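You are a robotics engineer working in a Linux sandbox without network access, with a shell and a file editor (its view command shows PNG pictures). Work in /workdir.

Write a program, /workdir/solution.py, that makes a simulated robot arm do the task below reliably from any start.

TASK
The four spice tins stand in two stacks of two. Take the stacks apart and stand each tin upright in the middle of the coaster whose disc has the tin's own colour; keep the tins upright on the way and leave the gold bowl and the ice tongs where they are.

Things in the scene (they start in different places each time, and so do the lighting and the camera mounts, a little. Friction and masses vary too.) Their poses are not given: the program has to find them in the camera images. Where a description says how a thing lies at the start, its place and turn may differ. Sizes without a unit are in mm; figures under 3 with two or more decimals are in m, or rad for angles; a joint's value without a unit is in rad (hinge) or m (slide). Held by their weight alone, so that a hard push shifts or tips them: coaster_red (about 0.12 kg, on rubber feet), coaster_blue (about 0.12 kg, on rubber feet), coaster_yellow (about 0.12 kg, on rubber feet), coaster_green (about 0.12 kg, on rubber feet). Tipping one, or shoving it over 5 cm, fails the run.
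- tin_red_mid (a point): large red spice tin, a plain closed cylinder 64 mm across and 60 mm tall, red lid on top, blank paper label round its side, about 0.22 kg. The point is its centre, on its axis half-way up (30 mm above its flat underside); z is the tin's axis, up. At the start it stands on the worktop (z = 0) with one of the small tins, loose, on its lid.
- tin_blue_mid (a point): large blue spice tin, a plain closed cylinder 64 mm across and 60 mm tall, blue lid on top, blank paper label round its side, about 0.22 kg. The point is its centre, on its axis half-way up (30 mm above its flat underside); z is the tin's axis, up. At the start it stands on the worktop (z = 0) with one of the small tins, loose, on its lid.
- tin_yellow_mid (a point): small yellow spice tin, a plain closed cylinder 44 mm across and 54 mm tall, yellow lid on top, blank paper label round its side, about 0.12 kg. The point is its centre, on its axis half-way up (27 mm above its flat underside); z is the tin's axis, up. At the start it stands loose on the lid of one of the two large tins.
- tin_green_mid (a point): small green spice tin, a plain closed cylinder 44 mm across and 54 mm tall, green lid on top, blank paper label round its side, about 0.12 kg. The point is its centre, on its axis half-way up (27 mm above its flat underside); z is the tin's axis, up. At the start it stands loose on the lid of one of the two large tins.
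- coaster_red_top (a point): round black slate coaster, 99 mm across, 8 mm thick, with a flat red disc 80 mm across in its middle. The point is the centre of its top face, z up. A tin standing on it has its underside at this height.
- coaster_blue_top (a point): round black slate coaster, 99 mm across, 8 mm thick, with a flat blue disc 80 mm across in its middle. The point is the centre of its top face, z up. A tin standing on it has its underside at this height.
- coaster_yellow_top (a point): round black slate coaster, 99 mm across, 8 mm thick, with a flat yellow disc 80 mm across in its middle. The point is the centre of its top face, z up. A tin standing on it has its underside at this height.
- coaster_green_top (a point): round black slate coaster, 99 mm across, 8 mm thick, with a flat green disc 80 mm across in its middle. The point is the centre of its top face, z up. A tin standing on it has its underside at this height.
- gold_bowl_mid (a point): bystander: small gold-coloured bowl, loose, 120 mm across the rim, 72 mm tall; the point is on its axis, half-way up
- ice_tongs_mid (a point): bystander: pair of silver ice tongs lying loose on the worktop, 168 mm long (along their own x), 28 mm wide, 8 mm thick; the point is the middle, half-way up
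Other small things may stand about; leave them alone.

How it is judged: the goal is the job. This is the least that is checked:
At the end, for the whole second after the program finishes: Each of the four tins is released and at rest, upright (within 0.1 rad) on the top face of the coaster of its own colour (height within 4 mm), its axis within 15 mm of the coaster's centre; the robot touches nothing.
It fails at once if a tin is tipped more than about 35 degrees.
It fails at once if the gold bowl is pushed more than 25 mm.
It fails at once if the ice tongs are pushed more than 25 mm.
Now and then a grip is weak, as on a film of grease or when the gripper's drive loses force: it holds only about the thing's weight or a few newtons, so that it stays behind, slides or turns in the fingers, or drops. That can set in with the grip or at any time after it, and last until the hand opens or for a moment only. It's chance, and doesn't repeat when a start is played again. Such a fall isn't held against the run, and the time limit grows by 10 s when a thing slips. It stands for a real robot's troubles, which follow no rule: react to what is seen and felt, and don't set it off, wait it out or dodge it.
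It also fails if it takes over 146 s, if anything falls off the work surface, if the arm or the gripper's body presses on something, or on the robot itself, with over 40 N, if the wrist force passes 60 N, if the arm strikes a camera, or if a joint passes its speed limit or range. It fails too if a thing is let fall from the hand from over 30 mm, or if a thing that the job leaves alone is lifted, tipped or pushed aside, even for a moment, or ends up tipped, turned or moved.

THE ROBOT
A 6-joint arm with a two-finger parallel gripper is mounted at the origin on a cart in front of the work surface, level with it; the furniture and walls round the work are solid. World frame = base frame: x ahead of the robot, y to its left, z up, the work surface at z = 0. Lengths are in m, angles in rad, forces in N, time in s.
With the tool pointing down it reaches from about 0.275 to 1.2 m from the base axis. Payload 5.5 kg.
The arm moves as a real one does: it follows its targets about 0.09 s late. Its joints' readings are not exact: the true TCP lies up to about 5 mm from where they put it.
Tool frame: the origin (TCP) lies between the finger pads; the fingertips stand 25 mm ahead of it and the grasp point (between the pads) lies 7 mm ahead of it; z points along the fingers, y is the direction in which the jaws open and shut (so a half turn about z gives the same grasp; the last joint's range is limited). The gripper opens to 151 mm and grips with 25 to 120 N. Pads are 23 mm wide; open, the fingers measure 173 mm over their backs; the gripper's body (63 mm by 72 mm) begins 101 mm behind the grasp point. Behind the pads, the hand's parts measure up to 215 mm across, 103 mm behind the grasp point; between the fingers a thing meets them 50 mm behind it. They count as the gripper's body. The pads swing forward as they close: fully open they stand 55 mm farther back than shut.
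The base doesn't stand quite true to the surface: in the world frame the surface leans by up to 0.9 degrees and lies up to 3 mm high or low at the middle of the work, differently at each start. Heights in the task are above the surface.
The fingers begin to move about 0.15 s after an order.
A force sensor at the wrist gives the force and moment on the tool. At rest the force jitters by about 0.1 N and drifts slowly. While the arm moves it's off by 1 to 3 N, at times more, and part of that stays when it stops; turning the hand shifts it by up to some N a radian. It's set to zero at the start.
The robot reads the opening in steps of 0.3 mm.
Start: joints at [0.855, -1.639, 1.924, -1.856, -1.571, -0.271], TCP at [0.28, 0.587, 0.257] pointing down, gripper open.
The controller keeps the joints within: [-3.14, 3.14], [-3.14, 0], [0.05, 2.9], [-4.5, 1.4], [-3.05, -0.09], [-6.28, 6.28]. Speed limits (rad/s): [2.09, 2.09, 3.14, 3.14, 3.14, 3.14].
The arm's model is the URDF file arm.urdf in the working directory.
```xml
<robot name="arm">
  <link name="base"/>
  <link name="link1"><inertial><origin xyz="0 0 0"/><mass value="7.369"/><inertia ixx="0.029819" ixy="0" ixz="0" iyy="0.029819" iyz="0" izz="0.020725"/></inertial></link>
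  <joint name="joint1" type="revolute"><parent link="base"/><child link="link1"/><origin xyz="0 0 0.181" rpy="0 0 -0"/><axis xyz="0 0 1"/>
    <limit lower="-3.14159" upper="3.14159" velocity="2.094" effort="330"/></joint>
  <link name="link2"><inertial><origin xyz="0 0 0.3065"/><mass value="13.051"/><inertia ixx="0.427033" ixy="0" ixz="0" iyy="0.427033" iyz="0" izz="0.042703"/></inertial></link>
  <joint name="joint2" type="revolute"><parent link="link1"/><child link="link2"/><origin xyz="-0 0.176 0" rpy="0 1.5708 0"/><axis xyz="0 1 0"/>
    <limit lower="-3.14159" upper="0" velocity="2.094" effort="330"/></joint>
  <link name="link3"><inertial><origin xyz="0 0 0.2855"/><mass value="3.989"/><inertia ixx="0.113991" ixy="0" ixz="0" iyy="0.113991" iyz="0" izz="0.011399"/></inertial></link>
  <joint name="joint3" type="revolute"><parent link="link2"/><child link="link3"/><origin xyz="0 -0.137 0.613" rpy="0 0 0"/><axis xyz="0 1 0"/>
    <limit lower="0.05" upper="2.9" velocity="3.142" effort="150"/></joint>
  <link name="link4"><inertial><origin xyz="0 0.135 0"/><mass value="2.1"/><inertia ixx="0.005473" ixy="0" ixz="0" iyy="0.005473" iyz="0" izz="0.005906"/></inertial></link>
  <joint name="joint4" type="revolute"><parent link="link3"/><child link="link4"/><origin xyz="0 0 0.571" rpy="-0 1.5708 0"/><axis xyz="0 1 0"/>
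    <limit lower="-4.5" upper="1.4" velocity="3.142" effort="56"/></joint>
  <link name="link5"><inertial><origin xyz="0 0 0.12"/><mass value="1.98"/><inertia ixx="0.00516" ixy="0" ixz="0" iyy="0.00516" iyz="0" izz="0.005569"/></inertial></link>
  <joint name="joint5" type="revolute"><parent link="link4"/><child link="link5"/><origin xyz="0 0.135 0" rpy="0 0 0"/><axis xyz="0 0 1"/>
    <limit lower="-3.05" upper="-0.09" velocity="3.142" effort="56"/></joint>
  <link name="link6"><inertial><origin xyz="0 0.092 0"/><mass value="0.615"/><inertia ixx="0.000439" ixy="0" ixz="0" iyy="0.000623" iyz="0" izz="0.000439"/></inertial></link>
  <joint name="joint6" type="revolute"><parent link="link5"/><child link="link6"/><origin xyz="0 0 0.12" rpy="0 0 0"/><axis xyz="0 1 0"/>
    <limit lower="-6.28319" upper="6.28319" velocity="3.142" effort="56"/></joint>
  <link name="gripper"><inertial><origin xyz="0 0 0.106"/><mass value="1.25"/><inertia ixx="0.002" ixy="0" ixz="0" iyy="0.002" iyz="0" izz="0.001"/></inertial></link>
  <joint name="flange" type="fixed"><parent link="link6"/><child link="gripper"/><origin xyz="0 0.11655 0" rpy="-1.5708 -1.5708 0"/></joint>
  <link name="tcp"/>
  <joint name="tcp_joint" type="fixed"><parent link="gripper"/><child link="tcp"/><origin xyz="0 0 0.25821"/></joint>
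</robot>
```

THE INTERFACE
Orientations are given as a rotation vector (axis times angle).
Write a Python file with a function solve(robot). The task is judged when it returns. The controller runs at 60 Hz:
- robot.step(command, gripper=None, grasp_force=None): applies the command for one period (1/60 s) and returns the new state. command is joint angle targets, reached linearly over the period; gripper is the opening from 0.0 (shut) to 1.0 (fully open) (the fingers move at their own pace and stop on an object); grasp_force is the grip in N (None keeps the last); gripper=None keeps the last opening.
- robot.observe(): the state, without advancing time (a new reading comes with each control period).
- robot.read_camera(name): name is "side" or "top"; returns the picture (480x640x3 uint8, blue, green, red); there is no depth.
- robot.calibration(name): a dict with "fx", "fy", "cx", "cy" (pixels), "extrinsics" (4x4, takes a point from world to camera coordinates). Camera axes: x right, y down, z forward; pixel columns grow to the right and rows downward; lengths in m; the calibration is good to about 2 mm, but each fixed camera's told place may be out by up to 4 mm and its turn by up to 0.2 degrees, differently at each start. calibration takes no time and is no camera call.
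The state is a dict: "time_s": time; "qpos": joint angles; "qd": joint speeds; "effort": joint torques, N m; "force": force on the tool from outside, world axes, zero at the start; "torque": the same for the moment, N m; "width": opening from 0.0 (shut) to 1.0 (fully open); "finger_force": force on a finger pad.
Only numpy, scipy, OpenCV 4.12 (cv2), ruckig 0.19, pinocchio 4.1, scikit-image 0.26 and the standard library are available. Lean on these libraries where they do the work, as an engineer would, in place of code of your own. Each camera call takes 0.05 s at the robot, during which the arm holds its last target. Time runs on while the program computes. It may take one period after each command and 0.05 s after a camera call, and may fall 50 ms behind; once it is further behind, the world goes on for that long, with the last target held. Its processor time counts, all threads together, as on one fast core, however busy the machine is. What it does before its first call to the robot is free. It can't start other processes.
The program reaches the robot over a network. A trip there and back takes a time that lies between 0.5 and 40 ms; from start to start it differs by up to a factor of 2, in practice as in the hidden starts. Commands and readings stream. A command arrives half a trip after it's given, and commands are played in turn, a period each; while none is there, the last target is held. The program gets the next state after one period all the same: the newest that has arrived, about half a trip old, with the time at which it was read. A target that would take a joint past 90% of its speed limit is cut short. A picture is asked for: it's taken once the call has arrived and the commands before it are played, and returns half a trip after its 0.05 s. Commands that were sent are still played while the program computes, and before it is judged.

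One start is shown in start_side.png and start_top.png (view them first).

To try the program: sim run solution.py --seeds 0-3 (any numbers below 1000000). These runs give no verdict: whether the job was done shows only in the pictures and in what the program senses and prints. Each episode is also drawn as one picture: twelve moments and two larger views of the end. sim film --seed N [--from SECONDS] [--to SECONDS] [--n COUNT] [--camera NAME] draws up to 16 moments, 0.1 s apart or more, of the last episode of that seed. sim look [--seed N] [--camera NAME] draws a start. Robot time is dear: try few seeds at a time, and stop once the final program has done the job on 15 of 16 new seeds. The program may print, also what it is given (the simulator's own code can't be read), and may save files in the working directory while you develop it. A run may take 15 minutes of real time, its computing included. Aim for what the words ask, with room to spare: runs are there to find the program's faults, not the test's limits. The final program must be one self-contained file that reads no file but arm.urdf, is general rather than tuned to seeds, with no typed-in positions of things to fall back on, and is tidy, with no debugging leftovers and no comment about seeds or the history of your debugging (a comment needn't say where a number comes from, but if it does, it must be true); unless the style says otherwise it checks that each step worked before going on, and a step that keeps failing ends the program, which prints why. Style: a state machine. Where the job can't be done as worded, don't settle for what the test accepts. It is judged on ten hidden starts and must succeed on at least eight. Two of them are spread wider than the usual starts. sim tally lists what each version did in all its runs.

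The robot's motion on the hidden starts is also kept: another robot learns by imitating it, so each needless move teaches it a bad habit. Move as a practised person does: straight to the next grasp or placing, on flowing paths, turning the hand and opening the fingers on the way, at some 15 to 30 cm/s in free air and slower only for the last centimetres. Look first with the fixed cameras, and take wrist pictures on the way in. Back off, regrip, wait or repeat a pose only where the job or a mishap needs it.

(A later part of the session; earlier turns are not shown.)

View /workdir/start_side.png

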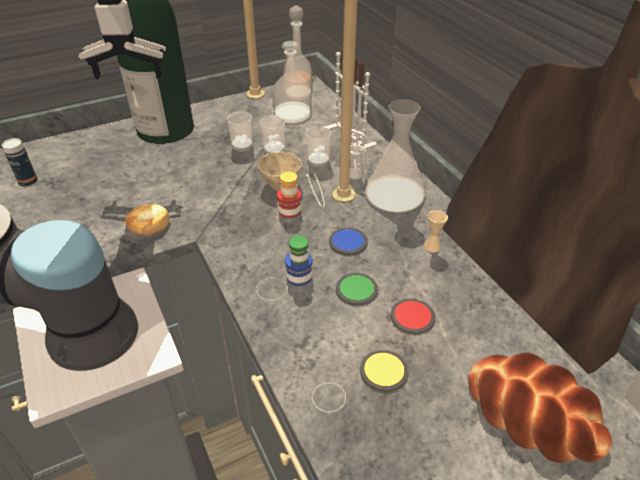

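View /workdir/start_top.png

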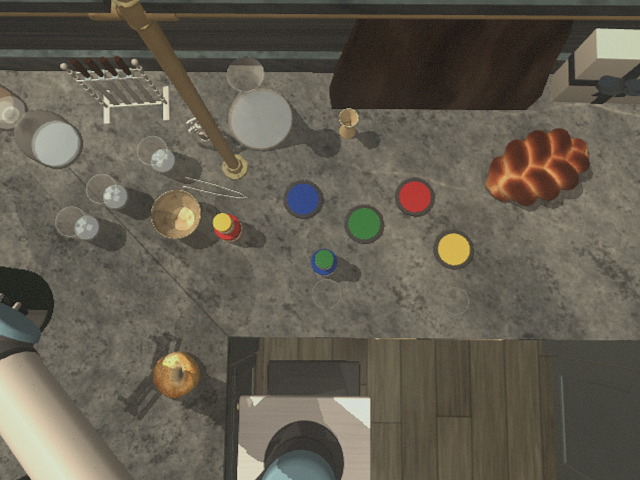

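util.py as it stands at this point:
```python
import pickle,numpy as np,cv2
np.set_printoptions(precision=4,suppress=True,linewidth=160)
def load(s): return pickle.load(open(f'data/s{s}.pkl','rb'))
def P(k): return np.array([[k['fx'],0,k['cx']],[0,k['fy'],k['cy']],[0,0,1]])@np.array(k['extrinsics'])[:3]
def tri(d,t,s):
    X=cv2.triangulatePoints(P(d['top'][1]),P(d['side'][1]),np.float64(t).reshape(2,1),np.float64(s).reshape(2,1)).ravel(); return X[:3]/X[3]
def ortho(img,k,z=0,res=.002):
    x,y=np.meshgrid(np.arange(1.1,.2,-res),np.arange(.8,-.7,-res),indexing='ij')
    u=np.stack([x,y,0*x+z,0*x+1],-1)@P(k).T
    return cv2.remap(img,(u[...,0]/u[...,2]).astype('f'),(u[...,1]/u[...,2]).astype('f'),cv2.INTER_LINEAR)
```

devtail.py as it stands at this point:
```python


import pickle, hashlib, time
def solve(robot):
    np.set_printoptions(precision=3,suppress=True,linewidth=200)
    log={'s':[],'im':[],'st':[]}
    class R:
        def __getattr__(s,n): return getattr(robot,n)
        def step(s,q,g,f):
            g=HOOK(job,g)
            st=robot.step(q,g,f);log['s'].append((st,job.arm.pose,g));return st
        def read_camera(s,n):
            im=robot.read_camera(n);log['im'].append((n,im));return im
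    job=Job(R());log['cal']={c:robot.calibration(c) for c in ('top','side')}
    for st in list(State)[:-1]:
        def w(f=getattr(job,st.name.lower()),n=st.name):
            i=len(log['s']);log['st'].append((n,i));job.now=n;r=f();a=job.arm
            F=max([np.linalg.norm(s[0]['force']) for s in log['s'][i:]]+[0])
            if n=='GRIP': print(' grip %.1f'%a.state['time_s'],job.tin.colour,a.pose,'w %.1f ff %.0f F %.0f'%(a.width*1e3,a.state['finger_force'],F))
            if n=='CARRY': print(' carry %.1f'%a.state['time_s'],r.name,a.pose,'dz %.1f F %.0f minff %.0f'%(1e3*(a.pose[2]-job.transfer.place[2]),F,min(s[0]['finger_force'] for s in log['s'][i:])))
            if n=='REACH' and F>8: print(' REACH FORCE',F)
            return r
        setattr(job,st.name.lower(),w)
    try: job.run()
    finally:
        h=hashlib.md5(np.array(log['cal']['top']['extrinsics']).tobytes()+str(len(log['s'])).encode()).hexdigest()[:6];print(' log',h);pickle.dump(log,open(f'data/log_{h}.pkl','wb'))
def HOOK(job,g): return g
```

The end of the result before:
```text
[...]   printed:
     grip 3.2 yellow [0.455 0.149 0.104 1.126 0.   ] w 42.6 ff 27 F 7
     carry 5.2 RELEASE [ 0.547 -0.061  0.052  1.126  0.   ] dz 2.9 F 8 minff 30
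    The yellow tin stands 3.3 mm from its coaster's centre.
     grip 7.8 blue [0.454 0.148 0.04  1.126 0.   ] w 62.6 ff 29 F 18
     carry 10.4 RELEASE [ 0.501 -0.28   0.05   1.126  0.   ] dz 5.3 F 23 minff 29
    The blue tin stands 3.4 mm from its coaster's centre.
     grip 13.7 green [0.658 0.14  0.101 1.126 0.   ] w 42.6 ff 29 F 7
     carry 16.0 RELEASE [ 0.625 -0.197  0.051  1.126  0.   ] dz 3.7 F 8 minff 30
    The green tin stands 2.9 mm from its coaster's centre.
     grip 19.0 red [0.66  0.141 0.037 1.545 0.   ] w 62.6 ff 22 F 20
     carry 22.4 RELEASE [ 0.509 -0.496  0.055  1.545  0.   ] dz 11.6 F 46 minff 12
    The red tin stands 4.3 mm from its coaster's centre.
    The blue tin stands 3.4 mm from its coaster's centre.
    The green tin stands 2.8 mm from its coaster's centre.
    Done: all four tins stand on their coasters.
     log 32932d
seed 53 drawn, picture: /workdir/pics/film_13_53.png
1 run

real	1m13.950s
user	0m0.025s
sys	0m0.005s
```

```bash
cd /workdir; cat > tr.py <<'E'
from util import *
import sys,pinocchio as pin
m=pin.buildModelFromUrdf('arm.urdf');D=m.createData()
L=pickle.load(open(f'data/log_{sys.argv[1]}.pkl','rb'));k=int(sys.argv[2]);st=int(sys.argv[3])
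g=[j for j,(n,i) in enumerate(L['st']) if n=='GRIP'][k];a=L['st'][g][1];c=L['st'][g+1][1];b=L['st'][g+2][1]+12
for i in range(a,min(b,len(L['s']))):
    if i%st and c+14<i<b-22: continue
    s,p,_=L['s'][i];pin.framesForwardKinematics(m,D,s['qpos'])
    print(i-c,'%.2f'%s['time_s'],(p[:3]*1e3).round(1),'%.1f w %.1f ff %.1f'%(D.oMf[-1].translation[2]*1e3,s['width']*151,s['finger_force']),s['force'].round(1),s['torque'].round(2))
E
python3 tr.py 84736b 2 4; python3 tr.py 32932d 3 5
```

View /workdir/pics/film_12_0.png

```text
-13 14.03 [512.1 140.2  40.4] 40.7 w 90.0 ff 0.0 [-0.3  0.3 -0.1] [-0.02 -0.01  0.  ]
-12 14.18 [512.1 140.2  40.4] 40.4 w 90.0 ff 0.0 [-0.1  0.3  0.2] [-0.01  0.    0.  ]
-11 14.20 [512.1 140.2  40.4] 40.4 w 88.4 ff 0.0 [ 0.1  0.3 -0. ] [-0.   -0.01 -0.01]
-10 14.22 [512.1 140.2  40.4] 40.4 w 86.3 ff 0.0 [-0.   0.2 -0.1] [-0.01 -0.02 -0.  ]
-9 14.23 [512.1 140.2  40.4] 40.4 w 83.6 ff 0.0 [-0.   0.2 -0.1] [-0.02 -0.01  0.01]
-8 14.25 [512.1 140.2  40.4] 40.4 w 81.0 ff 0.0 [-0.1  0.2 -0.1] [-0.01 -0.01  0.01]
-7 14.27 [512.1 140.2  40.4] 40.4 w 78.3 ff 0.0 [-0.2  0.1 -0.1] [-0.02 -0.    0.01]
-6 14.28 [512.1 140.2  40.4] 40.4 w 75.6 ff 0.0 [-0.1  0.2 -0.2] [-0.01 -0.02  0.  ]
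-5 14.30 [512.1 140.2  40.4] 40.4 w 73.0 ff 0.0 [ 0.   0.3 -0.1] [-0. -0. -0.]
-4 14.32 [512.1 140.2  40.4] 40.4 w 70.3 ff 0.0 [-0.1  0.3 -0. ] [-0.01 -0.01  0.  ]
-3 14.33 [512.1 140.2  40.4] 40.4 w 67.7 ff 1.7 [ 3.7 -1.8  2.4] [-0.74 -1.41  0.01]
-2 14.35 [512.1 140.2  40.4] 40.5 w 65.0 ff 0.3 [ 2.5 -0.7  1.7] [-0.25 -0.63  0.  ]
-1 14.37 [512.1 140.2  40.4] 40.5 w 62.9 ff 27.4 [-5.8  0.4 20.1] [ 0.11  2.18 -0.07]
0 14.38 [512.1 140.2  40.4] 40.7 w 62.3 ff 28.9 [-5.7 -0.2 15.6] [-0.06  2.31 -0.02]
1 14.40 [512.1 140.2  40.5] 40.7 w 62.3 ff 28.9 [-6.3 -0.2 14.2] [-0.05  2.47 -0.03]
2 14.42 [512.1 140.2  40.5] 40.8 w 62.3 ff 29.1 [-5.8 -0.  13.3] [-0.08  2.24 -0.02]
3 14.43 [512.1 140.2  40.7] 40.8 w 62.3 ff 29.2 [-5.4 -0.2 12.3] [-0.08  2.08 -0.02]
4 14.45 [512.1 140.2  41. ] 40.8 w 62.3 ff 29.4 [-5.1 -0.2 11.7] [-0.11  1.92 -0.02]
5 14.47 [512.1 140.2  41.4] 40.8 w 62.3 ff 29.7 [-4.2 -0.2 10.2] [-0.1   1.65 -0.03]
6 14.48 [512.1 140.2  42. ] 40.9 w 62.3 ff 30.3 [-3.  -0.1  7.4] [-0.1   1.12 -0.02]
7 14.50 [512.1 140.2  42.9] 40.9 w 62.1 ff 31.4 [-0.5  0.   2.5] [-0.1   0.23 -0.02]
8 14.52 [512.1 140.2  44. ] 41.0 w 62.1 ff 32.4 [ 0.3  0.3 -2.1] [ 0.   -0.08 -0.  ]
9 14.53 [512.1 140.2  45.4] 41.2 w 62.1 ff 32.4 [ 0.1  0.3 -2.8] [-0.    0.01  0.  ]
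10 14.55 [512.1 140.2  47. ] 41.5 w 62.1 ff 32.4 [ 0.   0.2 -3.3] [-0.    0.01  0.01]
11 14.57 [512.1 140.2  48.9] 41.9 w 62.1 ff 32.4 [-0.1 -0.2 -3.3] [0.   0.01 0.  ]
12 14.58 [512.1 140.1  51.1] 42.6 w 62.1 ff 32.4 [ 0.1  0.2 -4.2] [-0.    0.01 -0.  ]
13 14.60 [512.1 140.1  53.5] 43.5 w 62.1 ff 32.4 [-0.2  0.4 -3.8] [-0.    0.01 -0.  ]
14 14.62 [512.1 139.9  56.1] 44.6 w 62.1 ff 32.4 [-0.2 -0.2 -4. ] [ 0.01 -0.   -0.01]
18 14.68 [512.5 138.5  65.8] 51.6 w 62.1 ff 32.3 [-0.4  0.4 -2.9] [ 0.03  0.04 -0.  ]
22 14.75 [513.6 135.   72.2] 61.0 w 62.3 ff 26.7 [-0.4  0.6 -1. ] [ 0.14  0.06 -0.  ]
26 14.82 [516.  126.5  76.4] 69.0 w 62.9 ff 13.7 [-0.8  2.1  0.8] [ 0.26  0.07 -0.01]
30 14.88 [520.6 110.3  79.1] 74.2 w 61.8 ff 34.7 [-2.1  2.4 -2.9] [ 0.65  0.28 -0.01]
34 14.95 [525.7  92.4  80.2] 77.7 w 61.8 ff 34.2 [-1.2  1.5 -1.4] [ 0.35  0.11 -0.  ]
38 15.02 [530.9  74.5  80.8] 79.6 w 61.8 ff 34.2 [-1.  -0.7 -3. ] [ 0.08  0.01 -0.01]
42 15.08 [536.   56.5  81.1] 80.5 w 61.8 ff 34.2 [-0.8  1.4 -1.6] [ 0.01 -0.   -0.01]
46 15.15 [541.1  38.6  81.3] 80.9 w 61.8 ff 34.2 [-1.2  1.4 -2. ] [-0.01  0.    0.01]
50 15.22 [546.2  20.6  81.4] 81.0 w 61.8 ff 34.2 [ 0.4  0.4 -2.6] [-0.01 -0.   -0.01]
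54 15.28 [551.4   2.7  81.6] 81.2 w 61.8 ff 34.2 [-0.   0.7 -2.2] [-0.02 -0.    0.  ]
58 15.35 [556.5 -15.2  81.7] 81.4 w 61.8 ff 34.2 [ 0.5 -0.6 -3.2] [-0.02 -0.   -0.  ]
62 15.42 [561.6 -33.2  81.9] 81.5 w 61.8 ff 34.2 [-0.1 -0.7 -0.4] [0. 0. 0.]
66 15.48 [566.8 -51.1  82.1] 81.7 w 61.8 ff 34.2 [-0.4  0.1 -1. ] [-0.01  0.01 -0.  ]
70 15.55 [571.9 -69.1  82.2] 81.9 w 61.8 ff 34.2 [-0.4 -1.  -2.5] [-0.02  0.    0.  ]
74 15.62 [577.  -87.   82.4] 82.0 w 61.8 ff 34.2 [ 2.1 -0.1 -1.2] [-0.01 -0.   -0.  ]
78 15.68 [ 582.2 -105.    82.5] 82.2 w 61.8 ff 34.2 [ 1.  -0.2 -2.8] [-0.02 -0.   -0.  ]
82 15.75 [ 587.3 -122.9   82.7] 82.3 w 61.8 ff 34.2 [ 1.5 -0.3 -2. ] [-0.01  0.   -0.  ]
86 15.82 [ 592.4 -140.9   82.8] 82.5 w 61.8 ff 34.2 [ 0.5  0.3 -1.9] [-0.01  0.01 -0.  ]
90 15.88 [ 597.5 -158.8   83. ] 82.7 w 61.8 ff 34.2 [ 1.2  0.5 -2.4] [-0.02  0.02 -0.01]
94 15.95 [ 602.7 -176.8   83.1] 82.8 w 61.8 ff 34.2 [ 0.2  0.8 -2.4] [-0.02  0.   -0.  ]
98 16.02 [ 607.8 -194.7   83.3] 82.9 w 61.8 ff 34.2 [-0.7 -0.6 -2. ] [-0.02 -0.01 -0.01]
102 16.08 [ 612.9 -212.7   83.4] 83.1 w 61.8 ff 34.2 [ 1.4 -0.2 -2.1] [-0.01  0.    0.  ]
106 16.15 [ 618.1 -230.6   83.3] 83.2 w 61.8 ff 34.2 [ 1.   0.4 -2.8] [-0.03  0.01  0.01]
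110 16.22 [ 623.2 -248.6   82.9] 83.2 w 61.8 ff 34.2 [ 0.3 -0.6 -2.4] [-0.01 -0.    0.01]
114 16.28 [ 628.2 -266.    81.7] 83.0 w 61.8 ff 34.2 [ 0.4 -0.9 -2. ] [-0.03  0.01  0.01]
118 16.35 [ 632.  -279.3   78.9] 82.1 w 61.8 ff 34.2 [ 0.7 -1.8 -1.6] [-0.22 -0.05  0.  ]
122 16.42 [ 633.9 -285.9   74.3] 80.1 w 61.8 ff 34.2 [-0.2 -4.  -0.6] [-0.55 -0.16  0.01]
123 16.43 [ 634.1 -286.9   72.7] 79.4 w 61.8 ff 34.2 [-0.4 -4.3 -1. ] [-0.59 -0.15 -0.  ]
124 16.45 [ 634.4 -287.7   71. ] 78.5 w 61.8 ff 34.2 [-0.5 -3.4 -0.9] [-0.58 -0.15  0.  ]
125 16.47 [ 634.5 -288.3   69.2] 77.5 w 61.8 ff 34.2 [ 0.1 -2.4 -0.5] [-0.52 -0.13  0.  ]
126 16.48 [ 634.7 -288.7   67.4] 76.4 w 61.8 ff 34.2 [ 1.1 -2.1 -1.4] [-0.47 -0.12 -0.  ]
127 16.50 [ 634.8 -289.    65.7] 75.1 w 61.8 ff 34.2 [ 0.7 -1.8 -0.6] [-0.43 -0.13 -0.01]
128 16.52 [ 634.8 -289.3   64.1] 73.7 w 61.8 ff 34.2 [ 0.3 -0.8 -0.5] [-0.39 -0.11  0.  ]
129 16.53 [ 634.9 -289.4   62.6] 72.2 w 61.8 ff 34.2 [ 0.1 -0.9 -0.7] [-0.35 -0.1  -0.01]
130 16.55 [ 634.9 -289.5   61.3] 70.7 w 61.8 ff 34.3 [-0.1 -1.3 -1. ] [-0.26 -0.06  0.  ]
131 16.57 [ 634.9 -289.6   60. ] 69.1 w 61.8 ff 41.0 [-11.4  34.3  74.6] [14.05  5.47 -0.33]
132 16.58 [ 634.5 -288.3   69.2] 68.1 w 61.8 ff 42.0 [-19.6  39.8  81.9] [15.16  8.53 -0.17]
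-13 18.62 [659.9 141.4  37.4] 37.6 w 90.0 ff 0.0 [-0.2 -0.  -0. ] [-0.01  0.    0.  ]
-12 18.77 [659.9 141.4  37.4] 37.3 w 90.0 ff 0.0 [-0.2  0.  -0.1] [-0.01 -0.    0.  ]
-11 18.79 [659.9 141.4  37.4] 37.3 w 88.4 ff 0.0 [-0.2  0.1 -0.1] [-0.03 -0.02  0.01]
-10 18.81 [659.9 141.4  37.4] 37.3 w 86.3 ff 0.0 [-0.1 -0.1 -0.2] [-0.02 -0.02  0.  ]
-9 18.82 [659.9 141.4  37.4] 37.4 w 83.6 ff 0.0 [-0.1  0.1 -0.2] [-0.02 -0.01 -0.  ]
-8 18.84 [659.9 141.4  37.4] 37.4 w 81.0 ff 0.0 [-0.1  0.  -0.3] [-0.02 -0.02  0.  ]
-7 18.86 [659.9 141.4  37.4] 37.3 w 78.3 ff 0.0 [-0.1 -0.1 -0.2] [-0.02 -0.02  0.  ]
-6 18.88 [659.9 141.4  37.4] 37.3 w 75.6 ff 0.0 [-0.1  0.1 -0.1] [-0.03 -0.01  0.  ]
-5 18.89 [659.9 141.4  37.4] 37.4 w 73.0 ff 0.0 [-0.1  0.  -0.2] [-0.02 -0.    0.  ]
-4 18.91 [659.9 141.4  37.4] 37.4 w 70.3 ff 0.0 [-0.2  0.2 -0.1] [-0.01 -0.01 -0.  ]
-3 18.93 [659.9 141.4  37.4] 37.3 w 67.7 ff 0.0 [-0.2  0.1 -0.1] [-0.03 -0.01  0.01]
-2 18.94 [659.9 141.4  37.4] 37.4 w 65.0 ff 0.0 [-0.1  0.1 -0.1] [-0.02 -0.02  0.01]
-1 18.96 [659.9 141.4  37.4] 37.4 w 62.6 ff 22.4 [-6.1  0.3 19.1] [-0.03  2.04  0.09]
0 18.98 [659.9 141.4  37.4] 37.5 w 62.1 ff 30.7 [-2.   0.5  8.7] [-0.05  0.91  0.  ]
1 18.99 [659.9 141.4  37.4] 37.6 w 62.1 ff 30.1 [-4.2  0.3  8.4] [ 0.05  1.62 -0.  ]
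2 19.01 [659.9 141.4  37.5] 37.6 w 62.1 ff 30.5 [-3.5  0.   6.9] [-0.06  1.34  0.01]
3 19.02 [659.9 141.4  37.7] 37.6 w 62.1 ff 30.5 [-3.2 -0.   6.7] [-0.02  1.17  0.01]
4 19.04 [659.9 141.4  37.9] 37.6 w 62.1 ff 30.6 [-2.8 -0.1  6. ] [-0.04  1.06  0.02]
5 19.06 [659.9 141.4  38.4] 37.7 w 62.1 ff 30.9 [-2.2 -0.   4.7] [-0.01  0.82  0.  ]
6 19.07 [659.9 141.4  39. ] 37.7 w 62.1 ff 31.4 [-0.9  0.   2.2] [-0.    0.34  0.01]
7 19.09 [659.9 141.4  39.8] 37.8 w 62.1 ff 32.1 [ 0.5  0.1 -1.1] [-0.01 -0.2   0.  ]
8 19.11 [659.9 141.4  40.9] 37.8 w 62.1 ff 32.3 [-0.1  0.2 -2.1] [-0.02 -0.03 -0.  ]
9 19.12 [659.9 141.4  42.3] 38.0 w 62.1 ff 32.3 [-0.6  0.2 -2.5] [-0.01 -0.01  0.  ]
10 19.14 [659.9 141.4  43.9] 38.3 w 62.1 ff 32.3 [-1.   0.1 -3.1] [-0.02  0.    0.  ]
11 19.16 [659.9 141.4  45.8] 38.8 w 62.1 ff 32.3 [-0.8  0.1 -3.6] [-0.03 -0.   -0.  ]
12 19.18 [659.9 141.4  48. ] 39.5 w 62.1 ff 32.3 [-0.9  0.1 -3.6] [-0.03  0.01 -0.  ]
13 19.19 [659.9 141.4  50.5] 40.3 w 62.1 ff 32.3 [-0.5  0.2 -3.6] [-0.02  0.    0.  ]
14 19.21 [659.9 141.4  53.2] 41.5 w 62.1 ff 32.3 [-0.4  0.3 -3.6] [-0.03  0.01  0.01]
17 19.26 [659.9 141.3  63. ] 46.4 w 62.1 ff 32.3 [-1.6 -0.1 -4.3] [-0.02 -0.    0.  ]
22 19.34 [659.8 140.4  83.8] 60.1 w 62.1 ff 32.3 [-1.3 -0.5 -3.2] [ 0.   -0.01 -0.  ]
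27 19.43 [659.3 136.5 101.9] 79.6 w 62.1 ff 32.4 [-1.   0.7 -1.9] [0.13 0.   0.01]
32 19.51 [658.4 128.5 110.9] 98.4 w 62.9 ff 12.4 [0.3 0.3 0.3] [ 0.17 -0.06  0.01]
37 19.59 [656.4 111.5 116.4] 109.5 w 62.3 ff 32.3 [ 0.1  1.9 -1.4] [ 0.46 -0.06  0.  ]
42 19.68 [653.5  88.6 118.8] 115.6 w 62.3 ff 32.3 [-0.   1.9 -2. ] [ 0.35 -0.04 -0.  ]
47 19.76 [650.3  65.5 119.6] 118.4 w 62.3 ff 32.3 [ 0.8 -0.7 -0.8] [ 0.03 -0.02 -0.  ]
52 19.84 [646.9  42.4 119.9] 119.4 w 62.3 ff 32.3 [-0.8  0.9 -2.6] [-0.03 -0.01  0.  ]
57 19.93 [643.3  19.3 120. ] 119.8 w 62.3 ff 32.3 [ 0.4  0.6 -1.7] [-0.03 -0.   -0.  ]
62 20.01 [639.7  -3.7 120. ] 119.9 w 62.3 ff 32.3 [ 0.7  0.5 -1.2] [-0.02  0.   -0.  ]
67 20.09 [636.  -26.8 120. ] 119.9 w 62.3 ff 32.3 [ 0.6  0.2 -0.9] [-0.03 -0.02 -0.  ]
72 20.18 [632.2 -49.8 120. ] 119.9 w 62.3 ff 32.3 [ 0.3 -1.1 -0.4] [-0.03  0.   -0.  ]
77 20.26 [628.4 -72.8 120. ] 119.9 w 62.3 ff 32.3 [ 0.3  0.2 -2.4] [-0.03 -0.    0.  ]
82 20.34 [624.5 -95.8 120. ] 119.8 w 62.3 ff 32.3 [-1.1 -1.9 -1.9] [-0.02 -0.    0.01]
87 20.43 [ 620.5 -118.8  120. ] 119.9 w 62.3 ff 32.3 [ 0.9 -1.5 -2.4] [-0.02  0.    0.  ]
92 20.51 [ 616.4 -141.8  120. ] 119.9 w 62.3 ff 32.3 [-0.4  0.3 -1.2] [-0.03  0.   -0.  ]
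97 20.59 [ 612.3 -164.7  120. ] 119.9 w 62.3 ff 32.3 [-1.  -1.3 -3.2] [-0.03 -0.    0.02]
102 20.68 [ 608.  -187.7  120. ] 119.9 w 62.3 ff 32.3 [ 0.9  0.4 -2.2] [-0.03  0.    0.  ]
107 20.76 [ 603.7 -210.6  120. ] 119.9 w 62.3 ff 32.3 [ 0.8  0.2 -2.3] [-0.04  0.   -0.  ]
112 20.84 [ 599.2 -233.5  120. ] 119.9 w 62.3 ff 32.3 [ 1.4  0.3 -2.1] [-0.04  0.01 -0.  ]
117 20.93 [ 594.6 -256.4  120. ] 119.9 w 62.3 ff 32.3 [ 1.8  0.2 -2.2] [-0.04  0.   -0.01]
122 21.01 [ 589.8 -279.2  120. ] 119.9 w 62.3 ff 32.3 [-0.7  0.3 -1.3] [-0.04  0.    0.01]
127 21.09 [ 584.8 -302.   120. ] 119.9 w 62.3 ff 32.3 [-0.9  1.1 -1.4] [-0.04  0.01 -0.  ]
132 21.18 [ 579.6 -324.8  120. ] 119.9 w 62.3 ff 32.3 [-0.1  0.3 -1.3] [-0.05 -0.   -0.  ]
137 21.26 [ 574.  -347.4  120. ] 119.9 w 62.3 ff 32.3 [ 0.   0.5 -1.6] [-0.04 -0.01  0.01]
142 21.34 [ 567.9 -369.9  120. ] 119.9 w 62.3 ff 32.3 [-0.1  0.1 -2. ] [-0.04 -0.01 -0.  ]
147 21.43 [ 561.1 -392.3  120. ] 119.9 w 62.3 ff 32.3 [ 0.8  0.6 -1.7] [-0.04 -0.02 -0.  ]
152 21.51 [ 553.6 -414.3  119.8] 119.8 w 62.3 ff 32.3 [-0.9  0.3 -0.6] [-0.05 -0.02 -0.  ]
157 21.59 [ 545.  -436.   119.4] 119.7 w 62.3 ff 32.3 [-0.1  0.1 -1. ] [-0.06 -0.04  0.01]
162 21.68 [ 534.9 -457.   118.3] 119.3 w 62.3 ff 32.3 [ 1.  -0.8 -1.4] [-0.08 -0.06  0.  ]
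167 21.76 [ 523.3 -476.4  115.2] 118.4 w 62.3 ff 32.3 [ 1.3 -0.7 -2.2] [-0.1  -0.07  0.  ]
172 21.84 [ 515.1 -488.3  109.1] 115.6 w 62.3 ff 32.3 [-1.4 -2.6 -1.5] [-0.42  0.16 -0.  ]
177 21.93 [ 511.3 -493.7   98.5] 110.0 w 62.3 ff 32.3 [-1.5 -2.6 -0.7] [-0.42  0.27 -0.  ]
182 22.01 [ 509.7 -495.9   82. ] 100.2 w 62.3 ff 32.3 [-2.3 -1.6  0.4] [-0.25  0.16  0.  ]
187 22.09 [ 509.4 -496.3   69.6] 85.1 w 62.3 ff 32.3 [ 0.6  0.1 -2.9] [-0.17  0.11  0.01]
192 22.18 [ 509.4 -496.4   61.5] 71.8 w 62.3 ff 32.3 [-0.3  0.8 -3.3] [-0.06  0.05  0.01]
196 22.24 [ 509.4 -496.4   57. ] 64.1 w 62.3 ff 32.3 [-1.1 -0.7 -3. ] [-0.03  0.04  0.01]
197 22.26 [ 509.4 -496.4   56.1] 62.6 w 62.3 ff 32.3 [-0.4 -0.2 -2.8] [-0.03  0.03  0.  ]
198 22.27 [ 509.4 -496.4   55.3] 61.2 w 62.3 ff 32.3 [-0.2 -0.1 -2.1] [-0.03  0.03 -0.  ]
199 22.29 [ 509.4 -496.4   54.5] 59.9 w 62.3 ff 32.3 [-0.2  0.1 -2.2] [-0.04  0.03 -0.01]
200 22.31 [ 509.4 -496.4   53.8] 58.8 w 62.3 ff 32.3 [ 0.2  0.3 -2.1] [-0.05  0.02  0.  ]
201 22.32 [ 509.4 -496.4   53.2] 57.7 w 62.3 ff 32.3 [ 0.1  0.1 -2.2] [-0.04  0.02  0.01]
202 22.34 [ 509.4 -496.4   52.6] 56.7 w 62.3 ff 32.3 [ 0.5  0.  -2.2] [-0.04  0.02  0.  ]
203 22.36 [ 509.4 -496.4   52.1] 55.8 w 62.3 ff 32.3 [ 0.1 -0.1 -1.6] [-0.04  0.02 -0.  ]
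204 22.38 [ 509.4 -496.4   51.6] 55.0 w 62.3 ff 34.0 [-1.5  8.7 17. ] [ 3.15  0.66 -0.09]
205 22.39 [ 509.4 -496.4   55.3] 54.4 w 62.3 ff 34.5 [-7.3 18.7 41. ] [ 6.61  3.48 -0.21]
206 22.41 [ 509.4 -496.4   55.3] 54.2 w 62.3 ff 35.4 [-12.7  23.   54.9] [ 8.4   5.69 -0.26]
207 22.43 [ 509.4 -496.4   55.3] 54.2 w 62.3 ff 35.5 [-14.   23.8  56.5] [ 8.67  6.15 -0.27]
208 22.44 [ 509.4 -496.4   55.3] 54.5 w 62.3 ff 34.0 [-10.3  17.   36.9] [ 6.1   4.59 -0.2 ]
209 22.46 [ 509.4 -496.4   55.3] 54.8 w 62.3 ff 33.1 [-7.4 10.3 21.2] [ 3.73  3.26 -0.17]
210 22.48 [ 509.4 -496.4   55.3] 55.0 w 62.3 ff 32.6 [-5.5  6.3 11.4] [ 2.26  2.31 -0.12]
211 22.49 [ 509.4 -496.4   55.3] 55.2 w 62.3 ff 32.3 [-1.9  2.6  4.1] [ 0.93  0.85 -0.05]
212 22.51 [ 509.4 -496.4   55.3] 55.3 w 62.3 ff 32.3 [-0.9  1.5  1.3] [ 0.46  0.47 -0.03]
213 22.52 [ 509.4 -496.4   55.3] 55.3 w 62.3 ff 32.3 [-0.4  0.7  0.1] [ 0.24  0.24 -0.02]
214 22.54 [ 509.4 -496.4   55.3] 55.4 w 62.3 ff 32.4 [-0.3  0.6 -0.3] [ 0.18  0.2  -0.01]
215 22.56 [ 509.4 -496.4   55.3] 55.4 w 62.3 ff 32.4 [-0.2  0.7 -0.3] [ 0.15  0.14 -0.02]
216 22.57 [ 509.4 -496.4   55.3] 55.3 w 63.7 ff 0.0 [0.2 0.4 0. ] [0.02 0.03 0.  ]
217 22.59 [ 509.4 -496.4   55.3] 55.3 w 66.1 ff 0.0 [0.1 0.1 0.3] [-0.02  0.03 -0.01]
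```

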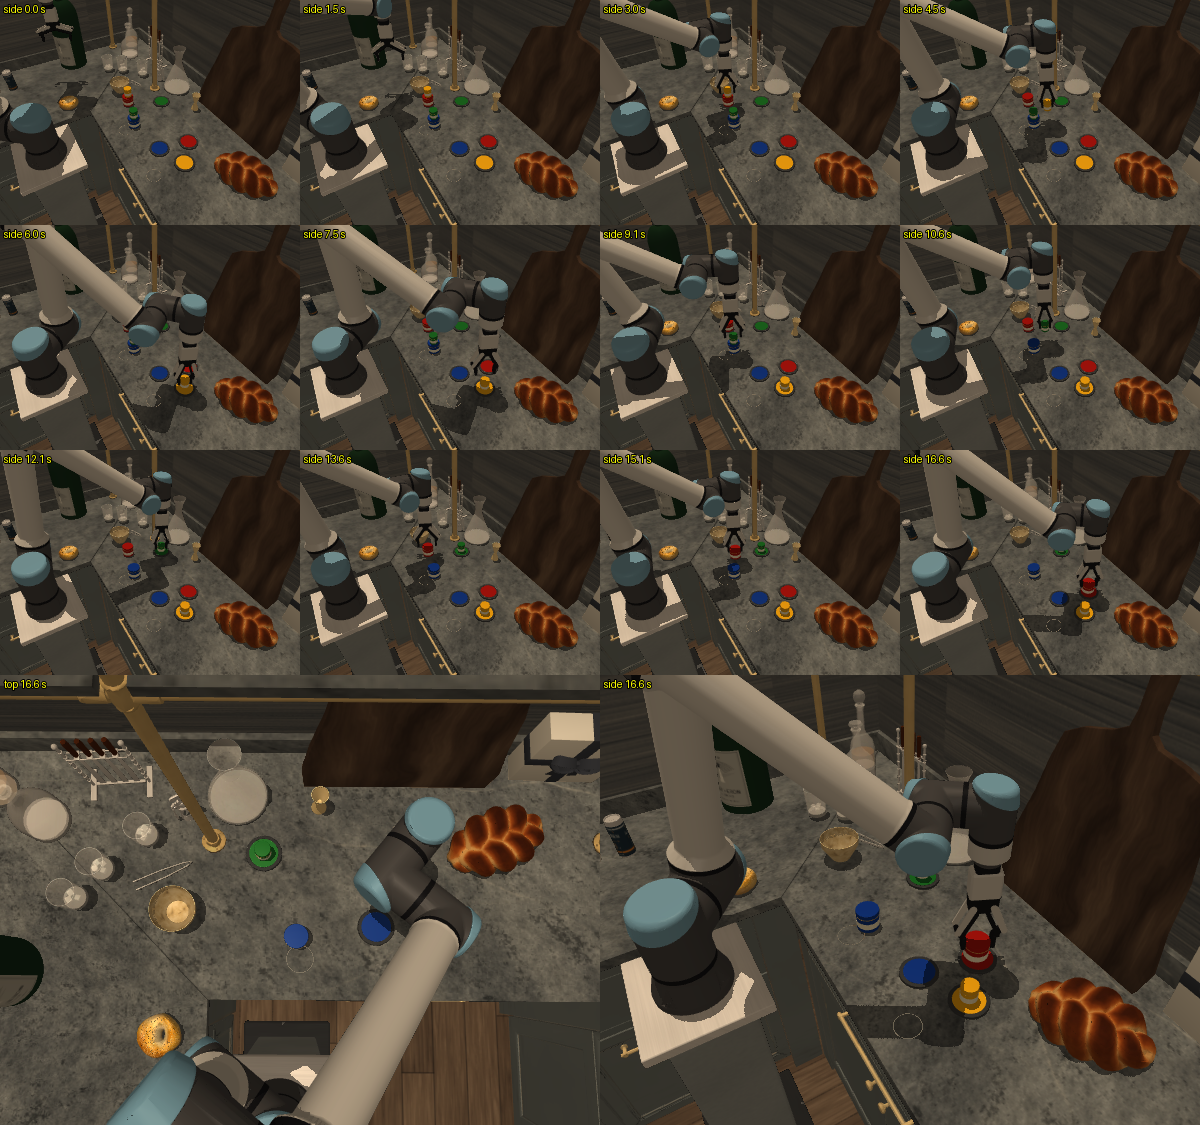

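```bash
cd /workdir; python3 tr.py 84736b 2 1 | sed -n 30,48p; python3 tr.py 32932d 3 1 | sed -n 39,53p;echo; python3 tr.py 32932d 1 1 | awk 'NR>14 && NR%2==0'
cat > fitarm.py <<'E'
from util import *
import pinocchio as pin
from scipy.optimize import nnls
m=pin.buildModelFromUrdf('arm.urdf');D=m.createData()
for h in ('84736b','32932d'):
    L=pickle.load(open(f'data/log_{h}.pkl','rb'));Z=[]
    for s,p,_ in L['s']:
        pin.framesForwardKinematics(m,D,s['qpos']);Z.append([s['time_s'],p[2],D.oMf[-1].translation[2],np.linalg.norm(s['force'])])
    t,u,z,f=np.array(Z).T;N=16
    I=[i for i in range(N,len(t)) if t[i]-t[i-N]<(N+.6)/60 and f[i-N:i+1].max()<7]
    k,r=nnls(np.array([u[i-N+1:i+1][::-1] for i in I]),z[I]);print(k.round(2),r)
for v in (.01,.03,.04,.05):
  for gain,n in ((0,1),(1,1),(1,2),(2,1),(2,2)):
    u=list(-v/60*np.arange(60));y=lambda:np.dot(k,u[::-1][:N])/k.sum();z0=y();lag=z0-u[-1];o=[]
    for j in range(25):u.append(z0+(gain*lag if j<n else 0));o.append(y()-z0)
    print(v,gain,n,'pen %.2f rebound %.2f'%(-1e3*min(o)+v/60*1e3,1e3*max(o)))
E
python3 fitarm.py
```

```text
16 14.65 [512.3 139.4  61.3] 47.6 w 62.1 ff 32.4 [-0.5 -0.2 -3.8] [ 0.02  0.   -0.  ]
17 14.67 [512.4 139.   63.7] 49.5 w 62.1 ff 32.4 [-0.3  0.2 -3.6] [ 0.06  0.01 -0.01]
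18 14.68 [512.5 138.5  65.8] 51.6 w 62.1 ff 32.3 [-0.4  0.4 -2.9] [ 0.03  0.04 -0.  ]
19 14.70 [512.7 137.9  67.7] 53.9 w 62.1 ff 31.8 [-0.2  0.7 -3.2] [ 0.08  0.04 -0.01]
20 14.72 [513.  137.1  69.4] 56.3 w 62.1 ff 31.8 [-0.4 -0.1 -2.2] [ 0.1   0.06 -0.01]
21 14.73 [513.2 136.1  70.9] 58.7 w 62.1 ff 33.5 [-0.6  0.3 -1.6] [0.12 0.03 0.  ]
22 14.75 [513.6 135.   72.2] 61.0 w 62.3 ff 26.7 [-0.4  0.6 -1. ] [ 0.14  0.06 -0.  ]
23 14.77 [514.  133.5  73.4] 63.2 w 62.6 ff 18.9 [-0.3  1.5  0.6] [0.17 0.04 0.01]
24 14.78 [514.5 131.7  74.5] 65.3 w 62.9 ff 15.9 [-0.2  1.2  0.8] [ 0.19  0.04 -0.01]
25 14.80 [515.2 129.4  75.5] 67.2 w 62.9 ff 14.4 [-0.4  1.3  0.7] [0.21 0.05 0.  ]
26 14.82 [516.  126.5  76.4] 69.0 w 62.9 ff 13.7 [-0.8  2.1  0.8] [ 0.26  0.07 -0.01]
27 14.83 [517.  123.   77.2] 70.5 w 62.9 ff 12.8 [-1.3  2.3 -0.6] [0.33 0.09 0.  ]
28 14.85 [518.1 119.1  77.9] 71.9 w 62.9 ff 11.7 [-1.3  2.7 -0.6] [ 0.42  0.13 -0.01]
29 14.87 [519.3 114.8  78.6] 73.2 w 61.8 ff 41.0 [-0.1  3.8 -7.9] [ 0.98 -0.21 -0.01]
30 14.88 [520.6 110.3  79.1] 74.2 w 61.8 ff 34.7 [-2.1  2.4 -2.9] [ 0.65  0.28 -0.01]
31 14.90 [521.9 105.9  79.5] 75.2 w 61.8 ff 34.3 [-2.   2.9 -1.9] [ 0.65  0.21 -0.01]
32 14.92 [523.2 101.4  79.8] 76.1 w 61.8 ff 34.2 [-1.4  2.2 -2.3] [0.58 0.21 0.  ]
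33 14.93 [524.4  96.9  80. ] 77.0 w 61.8 ff 34.2 [-1.   2.2 -1.6] [ 0.48  0.15 -0.01]
34 14.95 [525.7  92.4  80.2] 77.7 w 61.8 ff 34.2 [-1.2  1.5 -1.4] [ 0.35  0.11 -0.  ]
25 19.39 [659.5 138.5  95.9] 71.3 w 62.1 ff 32.3 [-1.8  0.3 -1.1] [0.07 0.01 0.01]
26 19.41 [659.4 137.6  99.2] 75.4 w 62.1 ff 32.4 [-0.7  0.3 -2. ] [ 0.1  0.  -0. ]
27 19.43 [659.3 136.5 101.9] 79.6 w 62.1 ff 32.4 [-1.   0.7 -1.9] [0.13 0.   0.01]
28 19.44 [659.2 135.3 104.2] 83.8 w 62.1 ff 32.4 [-0.4 -0.4 -0.9] [ 0.13 -0.    0.01]
29 19.46 [659.  134.  106.2] 87.9 w 62.3 ff 19.8 [-0.7  1.  -0.3] [0.14 0.01 0.01]
30 19.48 [658.9 132.4 107.9] 91.7 w 62.6 ff 15.2 [-0.3  0.9  0.2] [ 0.14 -0.03 -0.  ]
31 19.49 [658.7 130.6 109.5] 95.2 w 62.6 ff 13.3 [-0.4  0.7  1. ] [ 0.16 -0.06 -0.01]
32 19.51 [658.4 128.5 110.9] 98.4 w 62.9 ff 12.4 [0.3 0.3 0.3] [ 0.17 -0.06  0.01]
33 19.52 [658.1 126.  112.2] 101.2 w 62.3 ff 36.2 [-0.5  0.6 -0.4] [ 0.32 -0.04  0.01]
34 19.54 [657.8 123.1 113.5] 103.7 w 62.3 ff 32.3 [ 0.3  1.2 -0.8] [ 0.26 -0.03 -0.01]
35 19.56 [657.4 119.6 114.6] 105.9 w 62.3 ff 32.2 [ 0.4  1.5 -0.9] [ 0.31 -0.06  0.  ]
36 19.57 [656.9 115.7 115.6] 107.8 w 62.3 ff 32.2 [ 0.7  1.6 -0.9] [ 0.38 -0.06  0.  ]
37 19.59 [656.4 111.5 116.4] 109.5 w 62.3 ff 32.3 [ 0.1  1.9 -1.4] [ 0.46 -0.06  0.  ]
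38 19.61 [655.9 107.  117.1] 111.0 w 62.3 ff 32.3 [ 0.6  3.  -1.7] [ 0.51 -0.06  0.01]
39 19.62 [655.3 102.4 117.7] 112.4 w 62.3 ff 32.3 [ 0.9  3.5 -0.7] [ 0.53 -0.07 -0.01]

2 7.88 [454.5 148.3  40.5] 40.7 w 62.6 ff 29.2 [-5.7 -0.1 12.9] [-0.05  2.27  0.01]
4 7.91 [454.5 148.3  40.9] 40.7 w 62.6 ff 29.5 [-5.  -0.1 11.6] [-0.06  2.01  0.02]
6 7.94 [454.5 148.3  42. ] 40.8 w 62.3 ff 30.4 [-2.8 -0.1  7.2] [-0.07  1.19  0.02]
8 7.97 [454.5 148.3  43.9] 40.9 w 62.3 ff 32.3 [ 0.4  0.  -1.9] [-0.03 -0.02 -0.01]
10 8.01 [454.5 148.3  46.9] 41.4 w 62.3 ff 32.3 [ 0.2 -0.  -2.5] [-0.01  0.01 -0.01]
12 8.04 [454.5 148.2  51. ] 42.5 w 62.3 ff 32.3 [-0.2 -0.4 -2.7] [-0.01  0.02 -0.01]
14 8.07 [454.4 148.   56. ] 44.6 w 62.3 ff 32.4 [-0.6  0.  -2.8] [-0.02  0.01 -0.  ]
16 8.11 [454.3 147.5  61.2] 47.6 w 62.3 ff 32.4 [ 0.4  0.4 -3.1] [-0.01  0.    0.01]
18 8.14 [454.  146.6  65.6] 51.6 w 62.3 ff 32.4 [ 0.   0.3 -2.4] [ 0.04 -0.    0.  ]
20 8.18 [453.6 145.1  69.1] 56.3 w 62.3 ff 32.4 [ 0.4  1.5 -2. ] [ 0.09 -0.   -0.  ]
22 8.21 [453.  142.9  71.9] 60.9 w 62.3 ff 32.4 [-0.   1.4 -1.5] [ 0.12 -0.04 -0.01]
24 8.24 [452.1 139.6  74.2] 65.1 w 62.3 ff 32.4 [-0.2  1.  -0.3] [ 0.19 -0.07 -0.  ]
26 8.28 [450.6 134.3  76.2] 68.8 w 62.3 ff 32.4 [ 0.6  1.9 -0.7] [ 0.28 -0.1   0.  ]
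28 8.31 [448.6 126.8  77.8] 71.7 w 62.3 ff 32.4 [0.3 2.8 0.2] [ 0.47 -0.13  0.  ]
30 8.34 [446.3 118.   78.9] 74.2 w 62.3 ff 32.4 [ 0.7  3.1 -1.2] [ 0.59 -0.16 -0.  ]
32 8.38 [444.3 109.   79.7] 76.1 w 62.3 ff 32.4 [2.1 2.5 0.1] [ 0.53 -0.13 -0.  ]
34 8.41 [442.5  99.8  80.2] 77.7 w 62.3 ff 32.4 [-0.1  2.  -0.3] [ 0.33 -0.04 -0.  ]
36 8.44 [441.1  90.6  80.6] 78.7 w 62.3 ff 32.4 [-1.3  1.1 -1.5] [0.16 0.06 0.  ]
38 8.47 [440.   81.3  80.8] 79.5 w 62.3 ff 32.4 [-0.2  2.2 -1.1] [ 0.08  0.08 -0.01]
40 8.51 [439.2  72.   81.1] 80.1 w 62.3 ff 32.4 [ 0.7  0.4 -1.7] [ 0.03  0.1  -0.  ]
42 8.54 [438.6  62.7  81.2] 80.5 w 62.3 ff 32.4 [-0.1  1.1 -1.8] [0.  0.1 0. ]
44 8.57 [438.4  53.4  81.4] 80.8 w 62.3 ff 32.4 [-1.   1.1 -1.4] [-0.01  0.11  0.01]
46 8.61 [438.4  44.1  81.5] 81.0 w 62.3 ff 32.4 [-0.8  0.2 -2.4] [-0.02  0.12 -0.  ]
48 8.64 [438.7  34.7  81.6] 81.1 w 62.3 ff 32.4 [-0.9 -0.  -1.3] [-0.02  0.12  0.01]
50 8.68 [439.2  25.4  81.7] 81.3 w 62.3 ff 32.4 [-0.1 -0.8 -2.1] [-0.01  0.1  -0.01]
52 8.71 [440.   16.1  81.8] 81.4 w 62.3 ff 32.4 [ 0.3  0.9 -1.4] [-0.03  0.1   0.01]
54 8.74 [440.9   6.8  81.9] 81.5 w 62.3 ff 32.4 [-0.5  0.9 -2.2] [-0.03  0.09 -0.  ]
56 8.78 [442.   -2.4  82. ] 81.6 w 62.3 ff 32.4 [-0.4  1.3 -1.3] [-0.03  0.08  0.01]
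58 8.81 [443.3 -11.7  82.1] 81.7 w 62.3 ff 32.4 [ 0.3  1.2 -2.6] [-0.02  0.08  0.  ]
60 8.84 [444.6 -20.9  82.2] 81.7 w 62.3 ff 32.4 [ 0.7  0.7 -3.1] [-0.04  0.08  0.  ]
62 8.88 [446.1 -30.1  82.3] 81.9 w 62.3 ff 32.4 [-0.3 -0.3 -2.9] [-0.03  0.06 -0.01]
64 8.91 [447.7 -39.3  82.4] 82.0 w 62.3 ff 32.4 [ 1.8  0.1 -2.4] [-0.02  0.06 -0.  ]
66 8.94 [449.3 -48.5  82.5] 82.1 w 62.3 ff 32.4 [ 0.2 -0.  -3.4] [-0.04  0.04 -0.  ]
68 8.97 [451.  -57.7  82.6] 82.2 w 62.3 ff 32.4 [ 0.6 -0.1 -3.1] [-0.04  0.04 -0.  ]
70 9.01 [452.8 -66.8  82.7] 82.3 w 62.3 ff 32.4 [ 0.1  0.8 -3. ] [-0.04  0.03 -0.  ]
72 9.04 [454.7 -76.   82.8] 82.4 w 62.3 ff 32.4 [-0.2 -0.2 -1.6] [-0.03  0.04  0.  ]
74 9.07 [456.5 -85.1  82.9] 82.6 w 62.3 ff 32.4 [ 0.1 -0.  -2. ] [-0.04  0.03 -0.01]
76 9.11 [458.5 -94.3  83. ] 82.7 w 62.3 ff 32.4 [-0.4 -2.  -1. ] [-0.05  0.04 -0.  ]
78 9.14 [ 460.5 -103.4   83.1] 82.8 w 62.3 ff 32.4 [-0.2 -1.6 -1.4] [-0.04  0.03 -0.01]
80 9.18 [ 462.5 -112.5   83.2] 82.9 w 62.3 ff 32.4 [-0.1 -0.1 -3.2] [-0.03  0.02  0.  ]
82 9.21 [ 464.5 -121.6   83.3] 83.0 w 62.3 ff 32.4 [-1.   0.1 -2.3] [-0.03  0.03 -0.  ]
84 9.24 [ 466.6 -130.7   83.4] 83.1 w 62.3 ff 32.4 [-0.9  0.6 -1.8] [-0.04  0.02  0.01]
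86 9.28 [ 468.7 -139.8   83.5] 83.2 w 62.3 ff 32.4 [-0.2  1.  -1.7] [-0.03  0.03 -0.01]
88 9.31 [ 470.8 -148.9   83.7] 83.3 w 62.3 ff 32.4 [ 0.9  2.  -2.1] [-0.03  0.03 -0.  ]
90 9.34 [ 472.9 -158.    83.8] 83.4 w 62.3 ff 32.4 [-0.   0.8 -0.7] [-0.03  0.01 -0.  ]
92 9.38 [ 475.  -167.1   83.9] 83.5 w 62.3 ff 32.4 [-1.1  1.  -0.1] [-0.04  0.02 -0.  ]
94 9.41 [ 477.1 -176.2   84. ] 83.6 w 62.3 ff 32.4 [-0.5  1.2 -2. ] [-0.04  0.02  0.01]
96 9.44 [ 479.3 -185.2   84. ] 83.7 w 62.3 ff 32.4 [-0.  -0.3 -2. ] [-0.03  0.   -0.01]
98 9.47 [ 481.4 -194.3   84.1] 83.8 w 62.3 ff 32.4 [ 1.1 -0.3 -2.4] [-0.02  0.02 -0.01]
100 9.51 [ 483.5 -203.4   84.2] 83.9 w 62.3 ff 32.4 [-0.1 -0.7 -1.4] [-0.03  0.02  0.  ]
102 9.54 [ 485.6 -212.5   84.2] 84.0 w 62.3 ff 32.4 [ 0.4  0.5 -2.7] [-0.04  0.02  0.  ]
104 9.57 [ 487.7 -221.6   84.1] 84.0 w 62.3 ff 32.4 [ 0.7 -0.2 -2. ] [-0.03  0.01 -0.02]
106 9.61 [ 489.8 -230.7   84. ] 84.1 w 62.3 ff 32.4 [ 1.2  0.2 -2.6] [-0.02  0.01 -0.  ]
108 9.64 [ 492.  -239.8   83.8] 84.1 w 62.3 ff 32.4 [ 0.2 -0.2 -2.7] [-0.04  0.01  0.  ]
110 9.68 [ 494.1 -248.8   83.3] 84.0 w 62.3 ff 32.4 [-0.9 -0.7 -0.7] [-0.03  0.02  0.  ]
112 9.71 [ 496.  -257.3   82.5] 83.9 w 62.3 ff 32.4 [-0.5 -0.6 -2. ] [-0.05  0.02  0.  ]
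114 9.74 [ 497.8 -264.7   81.3] 83.6 w 62.3 ff 32.4 [-1.6 -0.3 -2.1] [-0.1  -0.   -0.01]
116 9.78 [ 499.1 -270.3   79.6] 83.0 w 62.3 ff 32.4 [-0.5 -1.2 -1. ] [-0.26 -0.04 -0.01]
118 9.81 [ 500.  -274.2   77.5] 82.2 w 62.3 ff 32.4 [ 0.4 -1.8 -0.4] [-0.44 -0.09 -0.01]
120 9.84 [ 500.5 -276.7   74.9] 81.0 w 62.3 ff 32.4 [ 0.5 -2.3 -0.5] [-0.56 -0.11 -0.01]
122 9.88 [ 500.9 -278.4   71.5] 79.3 w 62.3 ff 32.4 [ 0.9 -2.8 -1.4] [-0.54 -0.1  -0.02]
124 9.91 [ 501.2 -279.4   68. ] 77.1 w 62.3 ff 32.4 [ 0.8 -2.4 -1.4] [-0.45 -0.09 -0.01]
126 9.94 [ 501.3 -279.9   64.7] 74.4 w 62.3 ff 32.4 [ 0.5 -1.3 -0.7] [-0.37 -0.07  0.  ]
128 9.97 [ 501.3 -280.1   62. ] 71.1 w 62.3 ff 32.4 [ 0.1 -1.  -0.7] [-0.3  -0.06  0.  ]
130 10.01 [ 501.4 -280.3   59.6] 67.9 w 62.3 ff 32.4 [ 0.1 -0.1 -1.6] [-0.21 -0.03 -0.02]
132 10.04 [ 501.4 -280.3   57.6] 64.7 w 62.3 ff 32.4 [-0.2  0.3 -2. ] [-0.12  0.01 -0.01]
134 10.07 [ 501.4 -280.4   56. ] 61.9 w 62.3 ff 32.4 [-0.2  0.3 -2.3] [-0.07  0.02 -0.  ]
136 10.11 [ 501.4 -280.4   54.5] 59.6 w 62.3 ff 32.4 [-0.3  0.3 -2.8] [-0.06  0.02 -0.01]
138 10.14 [ 501.4 -280.4   53.4] 57.5 w 62.3 ff 32.4 [-0.5 -0.3 -2.4] [-0.05  0.02 -0.  ]
140 10.18 [ 501.4 -280.4   52.3] 55.8 w 62.3 ff 32.4 [-0.2  0.1 -2.1] [-0.04  0.01 -0.01]
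142 10.21 [ 501.4 -280.4   51.5] 54.4 w 62.3 ff 32.4 [-0.3  0.7 -1.9] [-0.02  0.02  0.  ]
144 10.24 [ 501.4 -280.4   50.8] 53.2 w 62.3 ff 32.4 [-0.1  0.2 -1.8] [-0.04  0.02  0.  ]
146 10.28 [ 501.4 -280.4   50.2] 52.2 w 62.3 ff 32.4 [ 0.1  0.2 -2.3] [-0.04  0.01  0.01]
148 10.31 [ 501.4 -280.4   49.6] 51.3 w 62.3 ff 32.4 [ 0.1  0.  -1.9] [-0.04  0.02  0.01]
150 10.34 [ 501.4 -280.4   49.2] 50.6 w 62.3 ff 33.2 [-0.2  4.3  8.4] [ 1.7   0.01 -0.04]
152 10.38 [ 501.4 -280.4   50.5] 50.3 w 62.3 ff 33.5 [-9.  11.1 28.9] [ 4.19  3.76 -0.05]
154 10.41 [ 501.4 -280.4   50.5] 50.3 w 62.3 ff 32.8 [-8.3 10.7 24.3] [ 4.03  3.52 -0.06]
156 10.44 [ 501.4 -280.4   50.5] 50.4 w 62.3 ff 32.5 [-5.1  7.2 13.4] [ 2.69  2.15 -0.05]
158 10.47 [ 501.4 -280.4   50.5] 50.5 w 62.3 ff 32.5 [-3.6  5.8  9.4] [ 2.08  1.56 -0.04]
160 10.51 [ 501.4 -280.4   50.5] 50.5 w 62.3 ff 32.5 [-3.1  5.3  8.2] [ 1.88  1.32 -0.04]
162 10.54 [ 501.4 -280.4   50.5] 50.5 w 63.9 ff 0.0 [-0.6  1.1 -0.3] [ 0.18  0.16 -0.01]
[0.01 0.   0.   0.1  0.3  0.   0.   0.35 0.24 0.   0.   0.   0.   0.   0.   0.  ] 0.003375495041667249
[0.01 0.   0.   0.1  0.3  0.   0.   0.35 0.24 0.   0.   0.   0.   0.   0.   0.  ] 0.0036589510146524465
0.01 0 1 pen 0.71 rebound 0.00
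0.01 1 1 pen 0.71 rebound 0.23
0.01 1 2 pen 0.71 rebound 0.58
0.01 2 1 pen 0.71 rebound 0.47
0.01 2 2 pen 0.71 rebound 1.16
0.03 0 1 pen 2.12 rebound 0.00
0.03 1 1 pen 2.12 rebound 0.70
0.03 1 2 pen 2.12 rebound 1.74
0.03 2 1 pen 2.12 rebound 1.40
0.03 2 2 pen 2.12 rebound 3.49
0.04 0 1 pen 2.83 rebound 0.00
0.04 1 1 pen 2.83 rebound 0.93
0.04 1 2 pen 2.83 rebound 2.32
0.04 2 1 pen 2.83 rebound 1.87
0.04 2 2 pen 2.83 rebound 4.65
0.05 0 1 pen 3.54 rebound 0.00
0.05 1 1 pen 3.54 rebound 1.17
0.05 1 2 pen 3.54 rebound 2.90
0.05 2 1 pen 3.54 rebound 2.33
0.05 2 2 pen 3.54 rebound 5.81
```

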